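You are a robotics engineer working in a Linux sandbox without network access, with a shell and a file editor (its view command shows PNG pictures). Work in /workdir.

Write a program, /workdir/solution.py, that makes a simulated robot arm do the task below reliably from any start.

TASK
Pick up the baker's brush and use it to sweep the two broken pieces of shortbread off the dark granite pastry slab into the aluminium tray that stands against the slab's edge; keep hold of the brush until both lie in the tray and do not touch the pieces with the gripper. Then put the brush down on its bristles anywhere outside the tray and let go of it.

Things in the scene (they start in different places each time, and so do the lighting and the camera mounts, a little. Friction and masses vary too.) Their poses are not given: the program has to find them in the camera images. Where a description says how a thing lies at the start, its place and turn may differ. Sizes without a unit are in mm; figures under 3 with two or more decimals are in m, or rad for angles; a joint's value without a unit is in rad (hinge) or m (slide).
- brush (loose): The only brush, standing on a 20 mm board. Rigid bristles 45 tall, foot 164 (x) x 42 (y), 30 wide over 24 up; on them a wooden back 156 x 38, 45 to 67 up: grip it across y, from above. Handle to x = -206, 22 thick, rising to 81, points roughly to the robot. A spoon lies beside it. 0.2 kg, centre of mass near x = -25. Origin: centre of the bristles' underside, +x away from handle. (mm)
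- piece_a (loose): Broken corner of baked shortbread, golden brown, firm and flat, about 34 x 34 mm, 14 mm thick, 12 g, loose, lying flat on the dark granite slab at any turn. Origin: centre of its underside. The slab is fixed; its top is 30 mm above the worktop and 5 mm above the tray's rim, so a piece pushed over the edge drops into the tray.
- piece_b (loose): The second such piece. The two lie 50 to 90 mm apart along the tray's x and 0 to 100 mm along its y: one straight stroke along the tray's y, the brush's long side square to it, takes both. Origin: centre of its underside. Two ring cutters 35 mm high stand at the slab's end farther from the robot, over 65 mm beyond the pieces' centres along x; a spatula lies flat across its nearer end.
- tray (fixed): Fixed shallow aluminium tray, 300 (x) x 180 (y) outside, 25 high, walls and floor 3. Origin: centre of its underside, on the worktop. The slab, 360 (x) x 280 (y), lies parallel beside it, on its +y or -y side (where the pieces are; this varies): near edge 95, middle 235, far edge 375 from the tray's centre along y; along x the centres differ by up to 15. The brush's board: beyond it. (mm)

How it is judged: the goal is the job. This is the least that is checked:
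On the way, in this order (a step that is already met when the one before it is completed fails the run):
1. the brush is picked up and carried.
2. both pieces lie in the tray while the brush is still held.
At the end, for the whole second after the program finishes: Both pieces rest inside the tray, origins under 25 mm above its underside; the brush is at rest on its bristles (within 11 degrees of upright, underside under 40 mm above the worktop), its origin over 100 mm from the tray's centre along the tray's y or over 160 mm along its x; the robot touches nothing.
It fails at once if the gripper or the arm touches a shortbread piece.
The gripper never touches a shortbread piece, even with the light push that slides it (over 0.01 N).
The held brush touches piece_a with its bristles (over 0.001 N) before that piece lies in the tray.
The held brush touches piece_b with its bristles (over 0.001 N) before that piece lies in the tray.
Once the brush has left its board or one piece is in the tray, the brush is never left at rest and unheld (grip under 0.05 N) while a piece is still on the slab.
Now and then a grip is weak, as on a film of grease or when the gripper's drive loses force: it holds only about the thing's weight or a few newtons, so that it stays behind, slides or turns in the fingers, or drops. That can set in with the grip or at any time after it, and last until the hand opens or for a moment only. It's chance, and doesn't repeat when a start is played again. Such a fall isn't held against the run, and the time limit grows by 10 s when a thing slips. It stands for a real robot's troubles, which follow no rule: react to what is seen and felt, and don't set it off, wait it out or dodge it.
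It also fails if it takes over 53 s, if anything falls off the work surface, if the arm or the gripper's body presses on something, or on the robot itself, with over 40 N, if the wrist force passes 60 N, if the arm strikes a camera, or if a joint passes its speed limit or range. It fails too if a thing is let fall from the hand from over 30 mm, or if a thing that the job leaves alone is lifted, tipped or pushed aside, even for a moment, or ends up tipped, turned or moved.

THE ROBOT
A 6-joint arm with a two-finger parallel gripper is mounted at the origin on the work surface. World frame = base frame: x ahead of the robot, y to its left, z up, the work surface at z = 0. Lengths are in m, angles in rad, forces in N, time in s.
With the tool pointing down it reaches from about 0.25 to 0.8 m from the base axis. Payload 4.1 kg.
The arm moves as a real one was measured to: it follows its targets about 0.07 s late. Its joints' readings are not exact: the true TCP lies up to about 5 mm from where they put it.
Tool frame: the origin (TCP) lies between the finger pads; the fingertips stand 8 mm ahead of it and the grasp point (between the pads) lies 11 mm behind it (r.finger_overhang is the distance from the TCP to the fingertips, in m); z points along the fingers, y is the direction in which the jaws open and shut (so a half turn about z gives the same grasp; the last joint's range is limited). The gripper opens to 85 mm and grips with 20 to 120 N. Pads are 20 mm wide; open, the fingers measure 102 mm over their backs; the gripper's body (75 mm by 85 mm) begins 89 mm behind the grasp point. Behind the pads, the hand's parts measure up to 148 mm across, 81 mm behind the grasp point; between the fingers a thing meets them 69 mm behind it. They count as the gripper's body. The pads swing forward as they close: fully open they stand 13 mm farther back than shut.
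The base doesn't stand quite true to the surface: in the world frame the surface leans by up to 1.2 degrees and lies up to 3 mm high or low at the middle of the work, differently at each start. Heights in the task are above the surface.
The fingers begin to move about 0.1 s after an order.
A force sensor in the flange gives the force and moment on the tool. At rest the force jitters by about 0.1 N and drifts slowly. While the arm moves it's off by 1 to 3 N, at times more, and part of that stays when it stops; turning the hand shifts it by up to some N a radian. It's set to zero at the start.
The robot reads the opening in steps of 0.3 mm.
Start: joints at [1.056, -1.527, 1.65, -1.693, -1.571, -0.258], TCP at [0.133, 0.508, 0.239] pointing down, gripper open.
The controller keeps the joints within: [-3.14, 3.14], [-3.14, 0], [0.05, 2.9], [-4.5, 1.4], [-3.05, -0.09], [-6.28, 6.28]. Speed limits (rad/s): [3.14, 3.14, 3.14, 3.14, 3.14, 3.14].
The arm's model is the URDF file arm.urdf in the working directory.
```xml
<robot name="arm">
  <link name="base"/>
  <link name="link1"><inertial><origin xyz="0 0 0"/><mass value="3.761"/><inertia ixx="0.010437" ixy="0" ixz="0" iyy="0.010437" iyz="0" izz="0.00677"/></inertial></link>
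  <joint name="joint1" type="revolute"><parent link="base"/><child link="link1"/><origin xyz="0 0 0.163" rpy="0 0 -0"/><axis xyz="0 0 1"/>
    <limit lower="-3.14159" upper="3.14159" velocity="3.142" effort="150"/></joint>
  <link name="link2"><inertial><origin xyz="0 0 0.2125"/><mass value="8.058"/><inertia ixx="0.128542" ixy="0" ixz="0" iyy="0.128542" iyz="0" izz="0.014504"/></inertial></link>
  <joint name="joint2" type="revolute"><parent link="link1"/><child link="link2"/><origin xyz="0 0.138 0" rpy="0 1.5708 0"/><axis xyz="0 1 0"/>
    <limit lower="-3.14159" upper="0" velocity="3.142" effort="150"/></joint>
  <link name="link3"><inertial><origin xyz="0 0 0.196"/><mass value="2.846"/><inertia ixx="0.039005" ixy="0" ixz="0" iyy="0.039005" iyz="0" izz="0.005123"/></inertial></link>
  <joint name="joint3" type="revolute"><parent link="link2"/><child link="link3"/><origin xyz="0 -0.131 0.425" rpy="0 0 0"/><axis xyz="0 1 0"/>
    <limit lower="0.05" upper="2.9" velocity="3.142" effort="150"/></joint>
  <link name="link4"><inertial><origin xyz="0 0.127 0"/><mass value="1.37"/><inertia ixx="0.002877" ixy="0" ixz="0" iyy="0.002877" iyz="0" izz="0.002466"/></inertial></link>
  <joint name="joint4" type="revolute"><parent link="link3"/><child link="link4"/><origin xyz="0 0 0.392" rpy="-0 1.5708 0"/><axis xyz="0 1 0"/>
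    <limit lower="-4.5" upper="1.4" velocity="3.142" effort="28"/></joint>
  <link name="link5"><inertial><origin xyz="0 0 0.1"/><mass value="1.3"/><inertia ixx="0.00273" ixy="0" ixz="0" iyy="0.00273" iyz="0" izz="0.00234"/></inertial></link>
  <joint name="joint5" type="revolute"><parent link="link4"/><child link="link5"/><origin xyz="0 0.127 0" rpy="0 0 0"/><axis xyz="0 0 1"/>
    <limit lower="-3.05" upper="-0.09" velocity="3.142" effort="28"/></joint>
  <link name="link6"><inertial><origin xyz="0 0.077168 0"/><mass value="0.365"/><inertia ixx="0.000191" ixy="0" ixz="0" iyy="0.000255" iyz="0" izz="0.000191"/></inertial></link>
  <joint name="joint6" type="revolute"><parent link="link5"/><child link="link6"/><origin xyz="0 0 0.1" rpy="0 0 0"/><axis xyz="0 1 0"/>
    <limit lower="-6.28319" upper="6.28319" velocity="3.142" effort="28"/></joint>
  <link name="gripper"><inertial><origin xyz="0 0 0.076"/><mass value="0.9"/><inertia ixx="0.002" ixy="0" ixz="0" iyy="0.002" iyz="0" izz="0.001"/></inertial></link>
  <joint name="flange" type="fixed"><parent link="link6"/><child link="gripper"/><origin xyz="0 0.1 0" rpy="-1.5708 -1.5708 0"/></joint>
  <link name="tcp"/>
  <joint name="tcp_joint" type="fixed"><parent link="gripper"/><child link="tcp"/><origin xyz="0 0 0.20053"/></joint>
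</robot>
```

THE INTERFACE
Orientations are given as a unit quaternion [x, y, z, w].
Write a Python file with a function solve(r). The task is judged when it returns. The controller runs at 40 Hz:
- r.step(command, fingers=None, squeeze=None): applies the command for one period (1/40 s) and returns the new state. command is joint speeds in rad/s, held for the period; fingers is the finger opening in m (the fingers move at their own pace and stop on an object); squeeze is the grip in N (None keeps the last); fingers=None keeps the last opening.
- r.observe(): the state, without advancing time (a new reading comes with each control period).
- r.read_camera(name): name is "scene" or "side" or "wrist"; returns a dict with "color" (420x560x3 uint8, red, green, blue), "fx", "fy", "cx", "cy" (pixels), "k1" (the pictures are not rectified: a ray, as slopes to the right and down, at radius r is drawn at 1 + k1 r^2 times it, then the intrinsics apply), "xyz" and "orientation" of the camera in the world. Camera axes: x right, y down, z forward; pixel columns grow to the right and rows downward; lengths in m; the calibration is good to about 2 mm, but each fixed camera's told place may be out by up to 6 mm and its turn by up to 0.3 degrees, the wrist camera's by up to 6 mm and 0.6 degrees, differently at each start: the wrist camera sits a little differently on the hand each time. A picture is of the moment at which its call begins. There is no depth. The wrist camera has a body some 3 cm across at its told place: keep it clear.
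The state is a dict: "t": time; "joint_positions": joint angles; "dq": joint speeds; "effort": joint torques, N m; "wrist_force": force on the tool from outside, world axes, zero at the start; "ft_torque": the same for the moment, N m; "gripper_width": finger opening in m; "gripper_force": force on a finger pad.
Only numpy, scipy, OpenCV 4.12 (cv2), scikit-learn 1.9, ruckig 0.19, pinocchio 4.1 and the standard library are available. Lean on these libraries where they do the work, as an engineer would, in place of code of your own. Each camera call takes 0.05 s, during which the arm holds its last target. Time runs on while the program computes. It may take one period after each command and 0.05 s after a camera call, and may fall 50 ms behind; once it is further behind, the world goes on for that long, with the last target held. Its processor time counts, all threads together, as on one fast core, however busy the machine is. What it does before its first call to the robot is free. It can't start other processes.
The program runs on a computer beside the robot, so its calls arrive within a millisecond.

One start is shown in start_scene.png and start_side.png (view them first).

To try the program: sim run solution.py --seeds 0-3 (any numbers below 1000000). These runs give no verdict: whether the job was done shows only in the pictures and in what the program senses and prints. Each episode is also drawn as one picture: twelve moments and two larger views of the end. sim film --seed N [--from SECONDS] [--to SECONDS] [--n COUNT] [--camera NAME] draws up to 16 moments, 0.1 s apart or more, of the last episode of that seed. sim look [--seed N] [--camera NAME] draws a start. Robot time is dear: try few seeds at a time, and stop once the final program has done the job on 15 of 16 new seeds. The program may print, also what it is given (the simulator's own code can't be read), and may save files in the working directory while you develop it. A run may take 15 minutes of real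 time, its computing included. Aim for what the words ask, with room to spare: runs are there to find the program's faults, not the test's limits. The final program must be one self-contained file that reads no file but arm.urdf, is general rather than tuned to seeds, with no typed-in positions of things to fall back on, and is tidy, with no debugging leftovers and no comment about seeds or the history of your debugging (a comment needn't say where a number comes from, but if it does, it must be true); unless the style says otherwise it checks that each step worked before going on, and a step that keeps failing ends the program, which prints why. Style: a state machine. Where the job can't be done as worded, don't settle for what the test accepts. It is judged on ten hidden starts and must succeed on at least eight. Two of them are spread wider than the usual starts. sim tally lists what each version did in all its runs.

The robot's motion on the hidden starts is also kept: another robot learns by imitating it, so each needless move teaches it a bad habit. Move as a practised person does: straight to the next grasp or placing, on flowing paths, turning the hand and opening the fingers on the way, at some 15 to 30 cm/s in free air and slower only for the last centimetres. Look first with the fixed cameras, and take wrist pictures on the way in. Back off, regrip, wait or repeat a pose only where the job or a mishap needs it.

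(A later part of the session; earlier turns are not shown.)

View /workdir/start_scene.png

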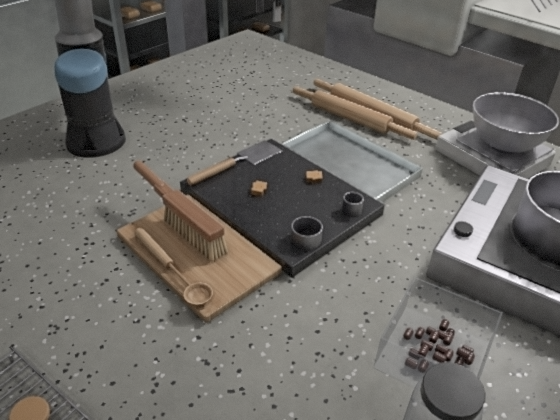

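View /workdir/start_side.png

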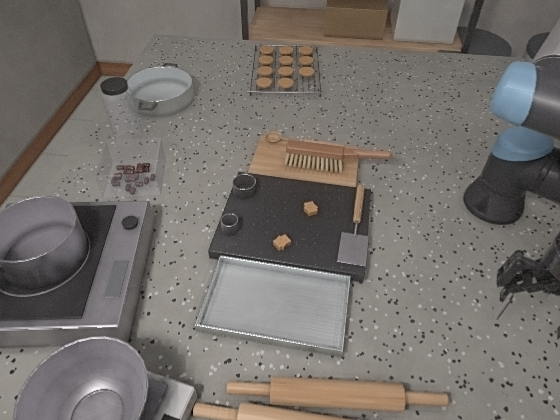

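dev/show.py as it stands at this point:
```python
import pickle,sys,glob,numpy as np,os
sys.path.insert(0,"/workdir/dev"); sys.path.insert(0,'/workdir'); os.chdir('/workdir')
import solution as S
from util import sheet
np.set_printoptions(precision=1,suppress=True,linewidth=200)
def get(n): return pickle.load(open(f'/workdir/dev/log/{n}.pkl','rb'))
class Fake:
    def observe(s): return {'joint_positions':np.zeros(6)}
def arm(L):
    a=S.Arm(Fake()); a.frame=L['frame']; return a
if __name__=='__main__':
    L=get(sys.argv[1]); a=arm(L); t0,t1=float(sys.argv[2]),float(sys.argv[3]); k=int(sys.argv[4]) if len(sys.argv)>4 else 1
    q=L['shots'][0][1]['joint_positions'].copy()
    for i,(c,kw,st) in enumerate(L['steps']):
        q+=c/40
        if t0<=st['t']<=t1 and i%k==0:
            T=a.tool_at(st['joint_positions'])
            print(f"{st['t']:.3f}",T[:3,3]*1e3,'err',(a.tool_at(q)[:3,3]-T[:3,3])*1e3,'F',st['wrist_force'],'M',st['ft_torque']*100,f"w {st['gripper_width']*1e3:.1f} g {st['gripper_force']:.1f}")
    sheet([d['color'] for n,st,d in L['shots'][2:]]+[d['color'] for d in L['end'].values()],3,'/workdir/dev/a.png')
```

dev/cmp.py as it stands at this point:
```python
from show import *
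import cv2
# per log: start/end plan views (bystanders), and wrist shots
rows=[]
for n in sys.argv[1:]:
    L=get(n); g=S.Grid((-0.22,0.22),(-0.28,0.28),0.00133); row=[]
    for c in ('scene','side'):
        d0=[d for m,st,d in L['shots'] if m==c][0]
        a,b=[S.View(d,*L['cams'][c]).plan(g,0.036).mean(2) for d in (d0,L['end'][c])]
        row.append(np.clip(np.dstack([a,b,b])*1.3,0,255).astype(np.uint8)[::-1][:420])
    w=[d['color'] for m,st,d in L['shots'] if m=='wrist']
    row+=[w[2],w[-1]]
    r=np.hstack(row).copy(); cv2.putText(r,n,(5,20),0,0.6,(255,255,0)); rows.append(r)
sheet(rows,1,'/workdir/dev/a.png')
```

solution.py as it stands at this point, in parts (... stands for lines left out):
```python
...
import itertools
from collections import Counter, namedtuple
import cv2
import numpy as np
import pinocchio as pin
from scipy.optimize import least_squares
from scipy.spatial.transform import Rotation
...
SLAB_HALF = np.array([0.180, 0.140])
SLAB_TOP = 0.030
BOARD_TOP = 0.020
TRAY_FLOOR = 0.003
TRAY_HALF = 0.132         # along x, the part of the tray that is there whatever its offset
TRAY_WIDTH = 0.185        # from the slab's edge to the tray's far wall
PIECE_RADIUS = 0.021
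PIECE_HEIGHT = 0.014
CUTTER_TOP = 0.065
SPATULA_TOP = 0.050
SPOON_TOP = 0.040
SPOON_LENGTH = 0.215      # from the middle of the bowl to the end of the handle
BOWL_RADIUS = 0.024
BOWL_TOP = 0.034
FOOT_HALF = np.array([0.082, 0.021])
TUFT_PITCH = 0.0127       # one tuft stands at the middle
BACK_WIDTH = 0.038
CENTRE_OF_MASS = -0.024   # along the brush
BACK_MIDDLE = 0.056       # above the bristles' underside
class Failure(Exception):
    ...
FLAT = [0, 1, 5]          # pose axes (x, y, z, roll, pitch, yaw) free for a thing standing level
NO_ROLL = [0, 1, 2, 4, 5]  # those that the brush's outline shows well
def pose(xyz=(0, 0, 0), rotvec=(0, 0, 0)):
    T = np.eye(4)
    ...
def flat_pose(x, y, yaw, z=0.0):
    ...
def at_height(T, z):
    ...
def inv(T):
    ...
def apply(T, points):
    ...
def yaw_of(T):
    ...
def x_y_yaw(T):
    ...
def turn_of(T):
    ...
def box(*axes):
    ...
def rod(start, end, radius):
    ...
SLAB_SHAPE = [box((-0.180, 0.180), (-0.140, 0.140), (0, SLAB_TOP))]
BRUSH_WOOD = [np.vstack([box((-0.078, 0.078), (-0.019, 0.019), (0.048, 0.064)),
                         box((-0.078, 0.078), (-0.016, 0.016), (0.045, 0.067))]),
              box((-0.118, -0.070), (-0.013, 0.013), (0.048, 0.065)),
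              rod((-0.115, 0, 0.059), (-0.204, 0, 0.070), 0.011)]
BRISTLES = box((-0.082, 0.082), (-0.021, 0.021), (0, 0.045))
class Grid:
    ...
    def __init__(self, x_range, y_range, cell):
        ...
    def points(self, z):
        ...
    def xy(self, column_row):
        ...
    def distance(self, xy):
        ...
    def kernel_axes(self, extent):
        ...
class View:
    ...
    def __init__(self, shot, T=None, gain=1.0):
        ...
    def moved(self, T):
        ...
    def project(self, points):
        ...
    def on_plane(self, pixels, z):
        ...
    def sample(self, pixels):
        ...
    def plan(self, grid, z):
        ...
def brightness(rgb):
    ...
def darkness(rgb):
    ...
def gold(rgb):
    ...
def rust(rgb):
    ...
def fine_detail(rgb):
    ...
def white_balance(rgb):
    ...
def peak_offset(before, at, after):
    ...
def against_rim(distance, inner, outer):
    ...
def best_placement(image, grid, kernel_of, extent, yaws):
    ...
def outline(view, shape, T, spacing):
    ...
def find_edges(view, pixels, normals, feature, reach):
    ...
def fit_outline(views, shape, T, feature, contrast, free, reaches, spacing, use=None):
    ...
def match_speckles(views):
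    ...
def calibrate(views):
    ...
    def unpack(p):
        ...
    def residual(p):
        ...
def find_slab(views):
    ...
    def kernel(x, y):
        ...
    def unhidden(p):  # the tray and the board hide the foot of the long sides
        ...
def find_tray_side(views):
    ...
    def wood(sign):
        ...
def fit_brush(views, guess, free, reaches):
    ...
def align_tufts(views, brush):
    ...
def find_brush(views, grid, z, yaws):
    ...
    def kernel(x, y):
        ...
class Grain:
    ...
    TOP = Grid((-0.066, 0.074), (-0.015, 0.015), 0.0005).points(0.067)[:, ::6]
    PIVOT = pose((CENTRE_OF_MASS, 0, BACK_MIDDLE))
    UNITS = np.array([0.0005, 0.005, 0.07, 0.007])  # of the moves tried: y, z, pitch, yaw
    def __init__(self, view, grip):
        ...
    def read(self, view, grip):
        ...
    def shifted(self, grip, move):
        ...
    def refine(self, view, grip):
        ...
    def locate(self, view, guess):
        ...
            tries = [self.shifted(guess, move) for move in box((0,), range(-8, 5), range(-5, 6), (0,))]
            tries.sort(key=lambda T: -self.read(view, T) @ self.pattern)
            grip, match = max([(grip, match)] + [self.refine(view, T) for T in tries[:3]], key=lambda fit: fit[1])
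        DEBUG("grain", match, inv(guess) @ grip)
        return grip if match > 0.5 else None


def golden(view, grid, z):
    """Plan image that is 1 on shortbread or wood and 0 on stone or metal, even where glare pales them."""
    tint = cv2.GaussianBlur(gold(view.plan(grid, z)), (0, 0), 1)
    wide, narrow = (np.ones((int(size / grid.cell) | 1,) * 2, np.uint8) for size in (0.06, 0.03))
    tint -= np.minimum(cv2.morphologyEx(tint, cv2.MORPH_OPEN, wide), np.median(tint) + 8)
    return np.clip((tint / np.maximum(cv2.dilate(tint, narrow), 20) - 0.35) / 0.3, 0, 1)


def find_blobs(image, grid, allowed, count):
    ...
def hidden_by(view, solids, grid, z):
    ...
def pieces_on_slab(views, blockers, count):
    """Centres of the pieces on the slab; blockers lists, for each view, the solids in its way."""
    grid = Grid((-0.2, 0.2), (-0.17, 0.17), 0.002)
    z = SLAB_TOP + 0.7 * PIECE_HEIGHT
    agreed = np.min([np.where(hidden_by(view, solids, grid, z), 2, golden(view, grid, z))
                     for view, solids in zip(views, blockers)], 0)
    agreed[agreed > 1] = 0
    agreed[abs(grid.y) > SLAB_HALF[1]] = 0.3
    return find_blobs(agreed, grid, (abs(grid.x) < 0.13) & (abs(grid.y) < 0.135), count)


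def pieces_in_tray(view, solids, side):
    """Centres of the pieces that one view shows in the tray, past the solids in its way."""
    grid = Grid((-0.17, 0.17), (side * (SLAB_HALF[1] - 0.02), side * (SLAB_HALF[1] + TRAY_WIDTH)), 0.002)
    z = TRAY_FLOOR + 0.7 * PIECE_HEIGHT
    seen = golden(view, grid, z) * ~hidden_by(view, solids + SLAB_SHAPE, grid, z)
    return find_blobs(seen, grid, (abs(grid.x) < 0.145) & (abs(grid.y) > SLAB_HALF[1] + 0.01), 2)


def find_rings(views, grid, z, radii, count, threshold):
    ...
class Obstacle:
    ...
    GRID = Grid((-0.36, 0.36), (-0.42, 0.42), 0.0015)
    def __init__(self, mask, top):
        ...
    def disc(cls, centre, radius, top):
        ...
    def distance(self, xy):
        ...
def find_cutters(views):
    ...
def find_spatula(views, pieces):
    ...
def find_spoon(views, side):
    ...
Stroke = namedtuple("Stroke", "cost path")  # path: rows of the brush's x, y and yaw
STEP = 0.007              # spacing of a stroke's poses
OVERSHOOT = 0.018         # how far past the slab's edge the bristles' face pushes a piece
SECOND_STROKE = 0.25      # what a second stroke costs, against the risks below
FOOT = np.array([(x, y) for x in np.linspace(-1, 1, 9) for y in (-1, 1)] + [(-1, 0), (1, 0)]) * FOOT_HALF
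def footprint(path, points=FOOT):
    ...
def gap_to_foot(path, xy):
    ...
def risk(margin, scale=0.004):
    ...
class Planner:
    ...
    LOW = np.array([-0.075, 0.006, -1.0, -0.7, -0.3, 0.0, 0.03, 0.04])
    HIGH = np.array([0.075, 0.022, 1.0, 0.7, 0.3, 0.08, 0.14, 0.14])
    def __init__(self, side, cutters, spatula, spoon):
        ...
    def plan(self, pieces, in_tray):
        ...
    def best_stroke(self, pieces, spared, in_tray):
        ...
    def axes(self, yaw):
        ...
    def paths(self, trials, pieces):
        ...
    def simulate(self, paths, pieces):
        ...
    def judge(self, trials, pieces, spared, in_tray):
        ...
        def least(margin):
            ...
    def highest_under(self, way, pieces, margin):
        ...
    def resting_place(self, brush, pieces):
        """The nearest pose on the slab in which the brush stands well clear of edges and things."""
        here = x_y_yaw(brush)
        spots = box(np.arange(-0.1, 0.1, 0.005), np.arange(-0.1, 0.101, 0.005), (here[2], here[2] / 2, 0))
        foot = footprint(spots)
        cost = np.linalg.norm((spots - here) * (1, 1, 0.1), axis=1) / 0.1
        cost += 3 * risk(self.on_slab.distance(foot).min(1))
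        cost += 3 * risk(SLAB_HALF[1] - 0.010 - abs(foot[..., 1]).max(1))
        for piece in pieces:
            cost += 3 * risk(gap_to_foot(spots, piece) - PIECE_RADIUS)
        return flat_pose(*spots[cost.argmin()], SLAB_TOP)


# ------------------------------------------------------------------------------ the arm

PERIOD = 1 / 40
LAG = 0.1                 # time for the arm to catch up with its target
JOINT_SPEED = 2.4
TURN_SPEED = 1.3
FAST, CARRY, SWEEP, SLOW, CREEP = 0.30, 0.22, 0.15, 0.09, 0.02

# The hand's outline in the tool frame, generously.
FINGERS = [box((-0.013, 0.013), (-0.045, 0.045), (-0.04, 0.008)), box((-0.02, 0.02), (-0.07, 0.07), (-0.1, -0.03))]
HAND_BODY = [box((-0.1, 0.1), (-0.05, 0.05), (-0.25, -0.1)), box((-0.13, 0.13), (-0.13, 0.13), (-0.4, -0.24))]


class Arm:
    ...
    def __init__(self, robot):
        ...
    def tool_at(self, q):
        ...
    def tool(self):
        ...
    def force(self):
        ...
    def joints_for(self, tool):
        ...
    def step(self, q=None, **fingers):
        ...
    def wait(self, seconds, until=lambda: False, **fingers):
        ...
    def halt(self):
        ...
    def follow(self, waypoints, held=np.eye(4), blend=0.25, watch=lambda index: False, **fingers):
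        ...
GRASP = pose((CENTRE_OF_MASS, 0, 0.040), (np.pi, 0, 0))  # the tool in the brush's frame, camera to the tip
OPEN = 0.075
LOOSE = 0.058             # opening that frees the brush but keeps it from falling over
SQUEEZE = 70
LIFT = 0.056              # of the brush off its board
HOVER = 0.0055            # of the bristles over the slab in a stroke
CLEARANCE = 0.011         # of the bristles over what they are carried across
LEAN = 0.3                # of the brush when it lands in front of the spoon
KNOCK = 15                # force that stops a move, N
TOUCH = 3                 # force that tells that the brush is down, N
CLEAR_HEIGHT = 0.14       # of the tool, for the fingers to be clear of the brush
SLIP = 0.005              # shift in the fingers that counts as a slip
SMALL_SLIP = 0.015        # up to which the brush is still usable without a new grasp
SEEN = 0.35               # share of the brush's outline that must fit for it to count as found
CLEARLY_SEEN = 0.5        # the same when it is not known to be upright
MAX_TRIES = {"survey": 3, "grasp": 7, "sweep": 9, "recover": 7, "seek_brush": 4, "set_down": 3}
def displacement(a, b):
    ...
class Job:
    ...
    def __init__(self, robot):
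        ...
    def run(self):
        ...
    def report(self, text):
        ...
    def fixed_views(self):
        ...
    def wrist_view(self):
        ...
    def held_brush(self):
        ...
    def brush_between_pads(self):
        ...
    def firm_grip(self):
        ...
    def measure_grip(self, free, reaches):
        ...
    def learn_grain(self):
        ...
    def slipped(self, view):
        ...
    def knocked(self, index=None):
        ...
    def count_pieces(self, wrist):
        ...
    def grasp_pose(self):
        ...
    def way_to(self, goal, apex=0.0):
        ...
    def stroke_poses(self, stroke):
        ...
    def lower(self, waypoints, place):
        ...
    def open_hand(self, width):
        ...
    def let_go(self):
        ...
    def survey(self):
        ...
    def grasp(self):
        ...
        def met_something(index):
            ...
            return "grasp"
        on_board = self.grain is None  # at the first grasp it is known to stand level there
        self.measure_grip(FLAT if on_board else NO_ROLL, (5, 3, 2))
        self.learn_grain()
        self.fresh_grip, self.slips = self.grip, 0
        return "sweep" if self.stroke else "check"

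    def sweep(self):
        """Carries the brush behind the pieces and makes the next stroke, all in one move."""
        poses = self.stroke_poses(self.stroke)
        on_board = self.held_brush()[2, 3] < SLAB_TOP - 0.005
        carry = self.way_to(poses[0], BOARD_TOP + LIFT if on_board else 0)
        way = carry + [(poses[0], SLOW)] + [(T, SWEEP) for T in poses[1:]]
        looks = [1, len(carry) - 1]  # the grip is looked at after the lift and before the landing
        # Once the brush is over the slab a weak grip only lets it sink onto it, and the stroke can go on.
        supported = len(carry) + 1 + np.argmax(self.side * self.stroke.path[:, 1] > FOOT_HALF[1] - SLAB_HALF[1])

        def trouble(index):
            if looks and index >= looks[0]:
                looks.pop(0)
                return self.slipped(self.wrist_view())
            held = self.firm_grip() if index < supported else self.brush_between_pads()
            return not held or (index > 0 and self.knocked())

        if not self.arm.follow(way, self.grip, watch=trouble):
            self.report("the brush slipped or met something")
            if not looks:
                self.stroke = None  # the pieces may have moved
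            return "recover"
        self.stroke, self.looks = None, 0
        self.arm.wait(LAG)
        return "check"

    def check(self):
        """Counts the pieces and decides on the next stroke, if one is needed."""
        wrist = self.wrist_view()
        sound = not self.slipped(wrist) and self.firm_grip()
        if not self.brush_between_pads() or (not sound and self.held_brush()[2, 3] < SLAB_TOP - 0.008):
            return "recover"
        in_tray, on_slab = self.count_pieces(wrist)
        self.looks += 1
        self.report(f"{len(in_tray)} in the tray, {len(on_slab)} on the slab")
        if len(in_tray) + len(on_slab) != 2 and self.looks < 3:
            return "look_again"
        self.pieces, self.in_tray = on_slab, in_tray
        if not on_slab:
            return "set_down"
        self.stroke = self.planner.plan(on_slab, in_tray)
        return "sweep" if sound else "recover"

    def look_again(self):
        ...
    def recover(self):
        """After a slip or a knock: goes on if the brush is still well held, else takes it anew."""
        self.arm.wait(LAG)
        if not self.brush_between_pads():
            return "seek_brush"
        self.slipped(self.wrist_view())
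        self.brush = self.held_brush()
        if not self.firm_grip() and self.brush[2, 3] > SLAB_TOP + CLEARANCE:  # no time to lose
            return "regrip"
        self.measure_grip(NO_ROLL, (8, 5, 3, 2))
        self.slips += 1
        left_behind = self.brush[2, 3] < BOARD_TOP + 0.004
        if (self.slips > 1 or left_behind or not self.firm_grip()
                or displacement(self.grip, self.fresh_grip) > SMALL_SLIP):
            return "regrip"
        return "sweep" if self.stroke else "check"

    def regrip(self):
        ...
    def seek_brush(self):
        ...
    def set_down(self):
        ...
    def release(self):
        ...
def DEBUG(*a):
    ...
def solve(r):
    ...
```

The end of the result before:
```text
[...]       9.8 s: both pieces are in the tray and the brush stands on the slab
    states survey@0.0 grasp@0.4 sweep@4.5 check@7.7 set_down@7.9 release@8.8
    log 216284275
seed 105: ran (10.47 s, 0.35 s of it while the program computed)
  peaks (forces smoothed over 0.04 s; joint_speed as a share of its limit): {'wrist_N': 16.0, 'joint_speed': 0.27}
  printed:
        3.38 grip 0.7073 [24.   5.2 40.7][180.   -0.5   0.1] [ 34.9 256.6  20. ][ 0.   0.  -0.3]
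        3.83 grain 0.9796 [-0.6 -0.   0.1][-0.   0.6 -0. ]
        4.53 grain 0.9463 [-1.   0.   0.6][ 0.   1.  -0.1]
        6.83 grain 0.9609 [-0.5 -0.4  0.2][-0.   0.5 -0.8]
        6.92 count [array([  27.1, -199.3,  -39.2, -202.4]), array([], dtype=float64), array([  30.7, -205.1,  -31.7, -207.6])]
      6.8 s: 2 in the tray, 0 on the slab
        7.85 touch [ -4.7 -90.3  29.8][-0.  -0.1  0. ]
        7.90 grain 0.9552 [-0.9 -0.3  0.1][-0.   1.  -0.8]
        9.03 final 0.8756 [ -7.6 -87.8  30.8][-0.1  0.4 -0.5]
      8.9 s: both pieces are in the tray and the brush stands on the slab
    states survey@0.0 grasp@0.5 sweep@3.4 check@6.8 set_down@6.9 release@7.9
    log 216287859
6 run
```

```bash
cd /workdir/dev; python cmp.py 216270016 216260784 216258075 216260304 216284275; python - <<'E'
from show import *
import cv2
L=get('216258075'); sh=L['shots']; print([(n,round(st['t'],2)) for n,st,d in sh])
sheet([sh[7][2]['color'],sh[8][2]['color'],sh[10][2]['color'],L['end']['scene']['color']],2,'/workdir/dev/b.png')
E
python show.py 216270016 5.8 6.3
```

View /workdir/dev/b.png

```text
[('scene', 0.0), ('side', 0.05), ('scene', 3.23), ('side', 3.28), ('wrist', 3.33), ('wrist', 3.73), ('wrist', 4.76), ('wrist', 6.53), ('scene', 6.58), ('side', 6.63), ('wrist', 7.56), ('scene', 8.63), ('side', 8.68)]
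5.808 [ -3.9 -86.9 116.5] err [-2.1 12.1 -0. ] F [-2.6  2.5 -0.6] M [16.7 -1.2 -3. ] w 35.2 g 69.9
5.833 [ -4.8 -81.8 116.4] err [-1.8 11.  -0.3] F [-2.   1.7 -0.6] M [14.6 -1.9 -2.6] w 35.2 g 69.8
5.858 [ -5.6 -77.1 116.3] err [-1.6  9.6 -0.7] F [-2.2  2.5 -1.3] M [19.5  0.1 -2.6] w 35.2 g 69.8
5.883 [ -6.3 -72.9 116.1] err [-1.3  7.9 -1.3] F [-2.4  4.2 -0.8] M [25.3  2.4 -2.5] w 36.5 g 38.3
5.958 [ -7.6 -65.5 114.9] err [-0.3  2.2 -1.4] F [-2.7  3.4 -0.7] M [22.  3. -3.] w 37.2 g 19.9
5.983 [ -7.7 -64.6 114.5] err [ 0.1 -0.9  0.4] F [-2.6  2.6 -0.6] M [12.  -4.6 -4.1] w 37.2 g 17.6
6.008 [ -8.  -64.2 114.2] err [ 0.3 -1.2  0.7] F [-3.1  3.9 -2.8] M [37.   3.7 -4. ] w 34.2 g 77.1
6.033 [ -8.  -64.6 114.3] err [ 0.4 -0.9  0.6] F [-2.7  1.6 -1.1] M [ 0.4  3.8 -2.6] w 34.2 g 76.9
6.058 [ -7.9 -64.9 114.5] err [ 0.3 -0.5  0.4] F [-2.3  1.4 -0.7] M [-3.6  0.2 -2.3] w 34.2 g 76.9
6.083 [ -7.8 -65.2 114.6] err [ 0.2 -0.3  0.3] F [-2.7  1.8 -1.2] M [-2.9 -1.  -1.4] w 34.2 g 76.9
```

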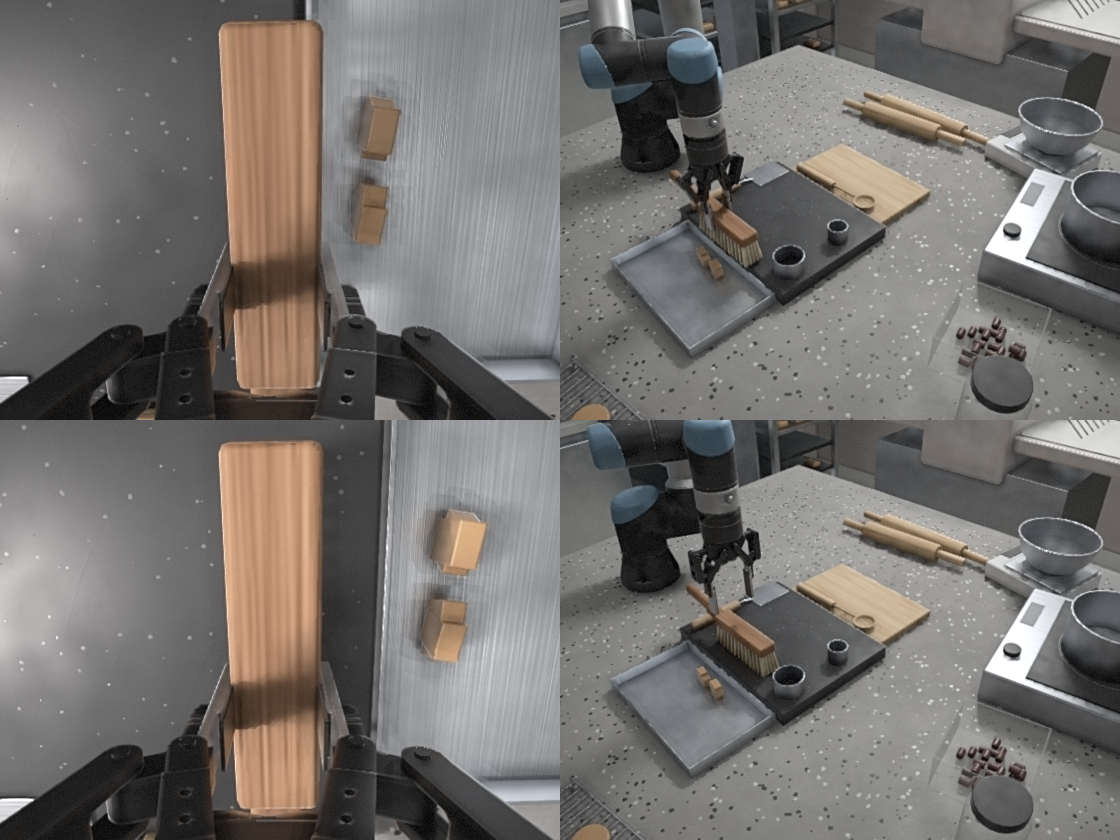

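```bash
cd /workdir/dev; python - <<'E'
def cut(a,b,new):
    global s
    i=s.index(a); j=s.index(b,i); s=s[:i]+new+s[j:]
s=open('part_a.py').read()
s=s.replace('''def golden(view, grid, z):
    """Plan image that is 1 on shortbread or wood and 0 on stone or metal, even where glare pales them."""''','''def golden(view, grid, z, palest):
    """Plan image that is 1 on shortbread or wood, down to the `palest` tint, and 0 on stone or metal."""''')
s=s.replace("narrow), 20)","narrow), palest)").replace("2, golden(view, grid, z))","2, golden(view, grid, z, 20))")
s=s.replace("    seen = golden(view, grid, z) * ~hidden_by(view, solids + SLAB_SHAPE, grid, z)\n","    seen = golden(view, grid, z, 35)  # paler patches are reflections in the metal\n    seen *= ~hidden_by(view, solids + SLAB_SHAPE, grid, z)\n")
s=s.replace('''        cost += 3 * risk(self.on_slab.distance(foot).min(1))
''','''        for s in (1 / 3, 2 / 3, 1):  # on the way there and at the spot
            cost += 2 * s * risk(self.on_slab.distance(footprint(here + s * (spots - here))).min(1))
''').replace('''        foot = footprint(spots)
''','').replace("abs(foot[..., 1]).max(1))","abs(footprint(spots)[..., 1]).max(1))")
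open('part_a.py','w').write(s)
s=open('part_b.py').read()
cut('    def sweep(self)','    def check(self)','''    def sweep(self):
        """Carries the brush behind the pieces and makes the next stroke, all in one move."""
        poses = self.stroke_poses(self.stroke)
        on_board = self.held_brush()[2, 3] < SLAB_TOP - 0.005
        carry = self.way_to(poses[0], BOARD_TOP + LIFT if on_board else 0)
        way = carry + [(poses[0], SLOW)]
        way += [(T, BRISK if self.side * T[1, 3] > SLAB_HALF[1] - 0.08 else SWEEP) for T in poses[1:]]
        looks = [1, len(carry) - 1]  # the grip is looked at after the lift and before the landing
        # Once the brush is over the slab, a weak grip only lets it sink onto it and the stroke can go on.
        supported = len(carry) + 1 + np.argmax(self.side * self.stroke.path[:, 1] > FOOT_HALF[1] - SLAB_HALF[1])

        def trouble(index):
            if index >= len(carry):
                self.stroke = None  # the pieces are about to move
            if looks and index >= looks[0]:
                looks.pop(0)
                return self.slipped(self.wrist_view())
            held = self.firm_grip() if index < supported else self.brush_between_pads()
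            return not held or (index > 0 and self.knocked())

        self.looks = 0
        if not self.arm.follow(way, self.grip, watch=trouble):
            self.report("the brush slipped or met something")
            return "recover"
        self.arm.wait(LAG)
        return "check"

''')
s=s.replace("FAST, CARRY, SWEEP, SLOW, CREEP = 0.30, 0.22, 0.15, 0.09, 0.02","FAST, CARRY, SWEEP, SLOW, CREEP = 0.30, 0.22, 0.15, 0.09, 0.02\nBRISK = 0.21              # at the end of a stroke, so that the pieces tumble clear of the tray's wall")
s=s.replace('''            return "regrip"
        return "sweep" if self.stroke else "check"

    def regrip''','''            return "regrip"
        self.learn_grain()
        return "sweep" if self.stroke else "check"

    def regrip''')
open('part_b.py','w').write(s)
E
cat part_a.py part_b.py > ../solution.py; cd ..; sim run dev/wrap.py --seeds 102-102 | grep -v -E "drawn|mount|grain";  for s in 6 37 10 2; do sim run dev/wrap.py --seeds $s | grep -v -E "drawn|mount|grain"; done | tee dev/out.txt
cat > dev/ends.py <<'E'
from show import *
import cv2,re
t=open(sys.argv[1]).read(); ims=[]
for seed,n in zip(re.findall(r'^seed (\d+):',t,re.M),re.findall(r'log (\d+)',t)):
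    L=get(n); g=S.Grid((-0.22,0.22),(-0.28,0.28),0.00133); row=[]
    c='side' if L['side']>0 else 'scene'
    for c in ('scene','side'):
        d0=[d for m,st,d in L['shots'] if m==c][0]
        a,b=[S.View(d,*L['cams'][c]).plan(g,0.036).mean(2) for d in (d0,L['end'][c])]
        row.append(np.clip(np.dstack([a,b,b])*1.3,0,255).astype(np.uint8)[::-1][:420])
    row.append(L['end']['wrist']['color'][:,(0 if L['side']>0 else 200):][:,:360])
    r=np.hstack(row).copy(); cv2.putText(r,seed,(5,25),0,0.9,(255,255,0),2); ims.append(r)
sheet(ims,2,'/workdir/dev/a.png')
E
cd dev; python ends.py /workdir/dev/out.txt
```

View /workdir/dev/a.png

```text
seed 102: ran (9.82 s, 0.3 s of it while the program computed)
  peaks (forces smoothed over 0.04 s; joint_speed as a share of its limit): {'wrist_N': 15.52, 'joint_speed': 0.2}
  printed:
        3.12 grip 0.7960 [23.7  6.5 40.7][180.   -0.4   0.1] [-16.6 243.9  20. ][0.  0.  0.9]
        6.33 count [array([  31.7, -209.6,  -28.9, -218.9]), array([], dtype=float64), array([  34.4, -212.2,  -22.4, -219.1])]
      6.2 s: 2 in the tray, 0 on the slab
        7.20 touch [  0.4 -90.2  30.3][-0.  -0.1  0. ]
        8.38 final 0.9027 [ -3.7 -86.9  30.9][-0.   0.5 -0.8]
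      8.3 s: both pieces are in the tray and the brush stands on the slab
    states survey@0.0 grasp@0.4 sweep@3.2 check@6.2 set_down@6.3 release@7.2
    log 216381176
1 run
seed 6: ran (11.63 s, 0.46 s of it while the program computed)
  peaks (forces smoothed over 0.04 s; joint_speed as a share of its limit): {'wrist_N': 10.21, 'joint_speed': 0.31}
  printed:
        4.71 grip 0.6386 [24.5 -1.6 40.6][-179.9   -0.2   -0.1] [ -34.7 -202.7   20. ][0.  0.  3.7]
        8.11 count [array([], dtype=float64), array([-72.6, 209.4, -32.6, 180.8]), array([-42.9, 198. ])]
      8.0 s: 2 in the tray, 0 on the slab
        9.01 touch [-14.9  90.   29.9][-0. -0.  0.]
        10.18 final 0.5931 [-16.   88.1  30.1][ 0.   0.7 -0.7]
     10.1 s: both pieces are in the tray and the brush stands on the slab
    states survey@0.0 grasp@0.6 sweep@4.8 check@8.0 set_down@8.1 release@9.1
    log 216409031
1 run
seed 37: ran (11.3 s, 0.62 s of it while the program computed)
  peaks (forces smoothed over 0.04 s; joint_speed as a share of its limit): {'wrist_N': 9.02, 'joint_speed': 0.24}
  printed:
        4.50 grip 0.7192 [23.8 -1.4 40.6][-180.    -0.5   -0.1] [  10.2 -221.9   20. ][0.  0.  5.7]
        7.80 count [array([], dtype=float64), array([-24.4, 208. , -79. , 209.1]), array([-24. , 210.1])]
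      7.7 s: 2 in the tray, 0 on the slab
        8.68 touch [-9.9 90.  30.4][ 0. -0. -0.]
        9.85 final 0.6842 [-8.8 87.3 30.3][ 0.   0.5 -0.3]
      9.8 s: both pieces are in the tray and the brush stands on the slab
    states survey@0.0 grasp@0.7 sweep@4.5 check@7.7 set_down@7.8 release@8.7
    log 216434211
1 run
seed 10: ran (11.87 s, 0.59 s of it while the program computed)
  peaks (forces smoothed over 0.04 s; joint_speed as a share of its limit): {'wrist_N': 16.08, 'joint_speed': 0.43}
  printed:
        4.59 grip 0.6959 [23.7 -2.9 40.6][-180.    -1.3   -0.1] [  55.2 -210.    20. ][  0.    0.  -12.2]
        8.29 count [array([], dtype=float64), array([-44.9, 207.6,  -5.8, 211.5]), array([ -4.7, 213.3, -40.8, 208.6])]
      8.1 s: 2 in the tray, 0 on the slab
        9.24 touch [-9.5 90.1 29.4][ 0.  -0.1  0. ]
        10.42 final 0.8390 [-7.7 89.3 31.1][ 0.   0.4 -0.1]
     10.3 s: both pieces are in the tray and the brush stands on the slab
    states survey@0.0 grasp@0.7 sweep@4.6 check@8.1 set_down@8.3 release@9.3
    log 216461216
1 run
seed 2: ran (11.14 s, 0.32 s of it while the program computed)
  peaks (forces smoothed over 0.04 s; joint_speed as a share of its limit): {'wrist_N': 12.48, 'joint_speed': 0.3}
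  printed:
        4.42 grip 0.6630 [26.8 -3.4 40.5][-180.    -0.1   -0.1] [  42.8 -216.7   20. ][ 0.   0.  -2.5]
        7.57 count [array([], dtype=float64), array([ 33.2, 211.6, -25.2, 179.4]), array([ 27.7, 211.7])]
      7.4 s: 2 in the tray, 0 on the slab
        8.52 touch [15.3 90.1 29.1][ 0. -0.  0.]
        9.69 final 0.7062 [12.6 87.2 30.4][ 0.   0.4 -1.3]
      9.6 s: both pieces are in the tray and the brush stands on the slab
    states survey@0.0 grasp@0.4 sweep@4.5 check@7.4 set_down@7.6 release@8.6
    log 216484800
1 run
```

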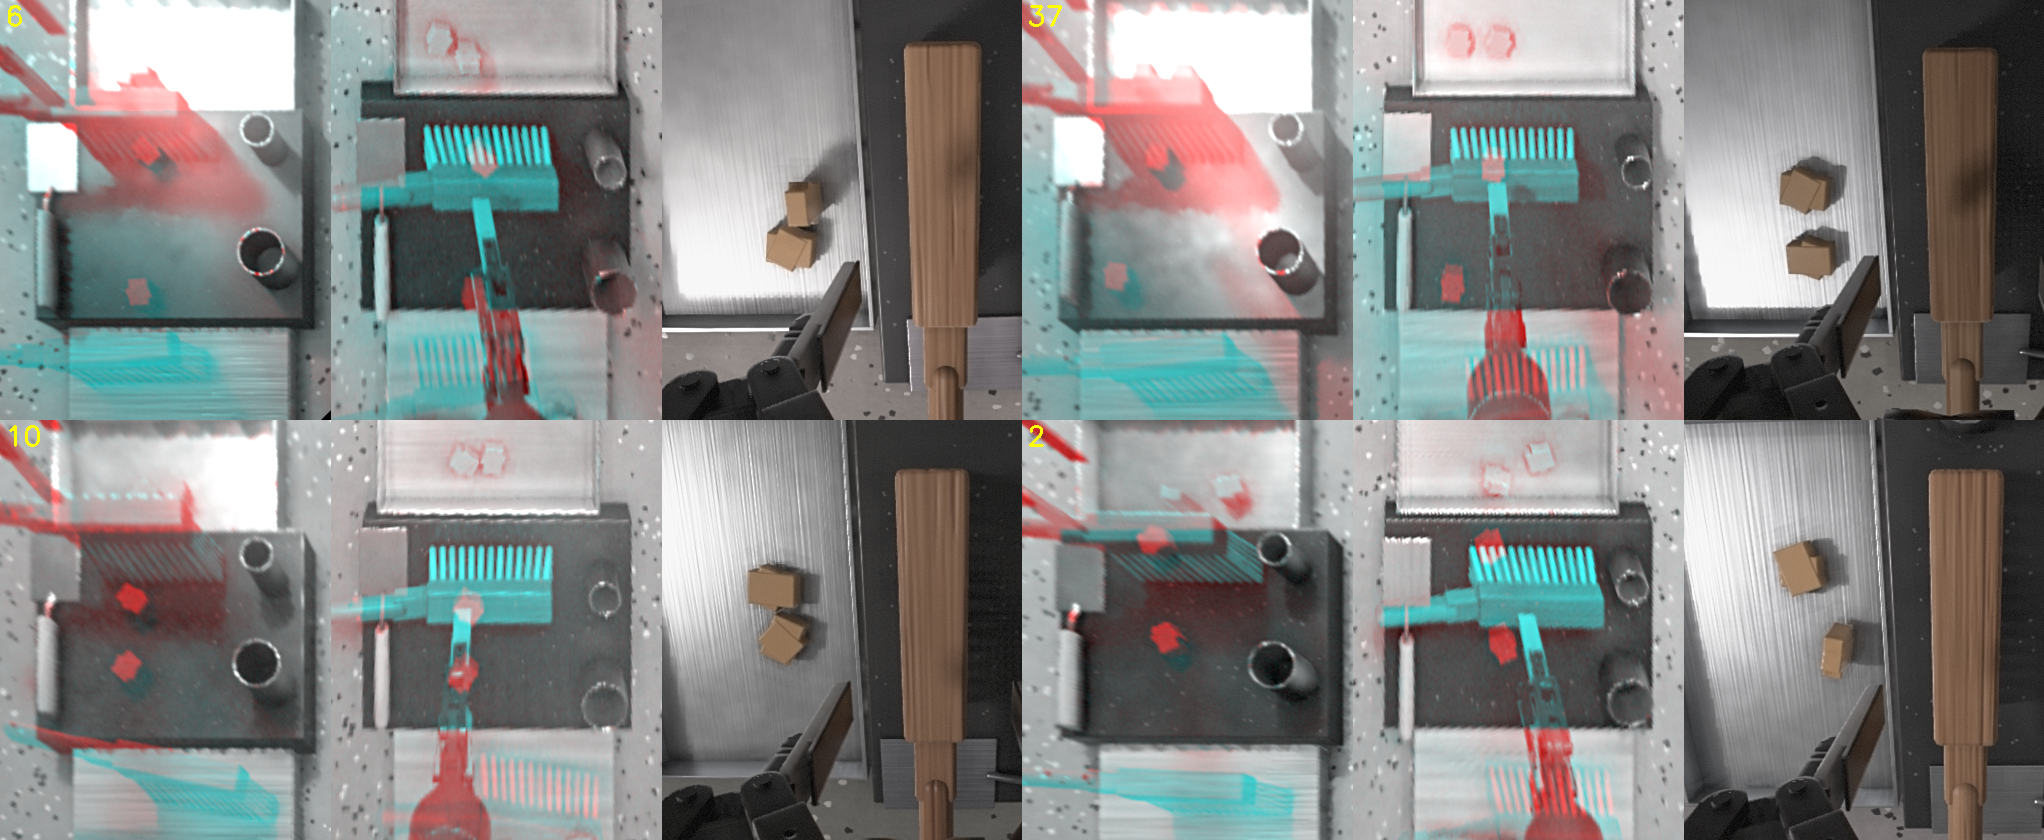

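```bash
cd /workdir; sim film --seed 10 --from 6.2 --to 7.8 --n 16 --camera wrist; sim film --seed 6 --from 6.3 --to 7.8 --n 16 --camera wrist
```

View /workdir/pics/part_3_10.png

View /workdir/pics/part_4_6.png

```text
picture: /workdir/pics/part_3_10.png
picture: /workdir/pics/part_4_6.png
```

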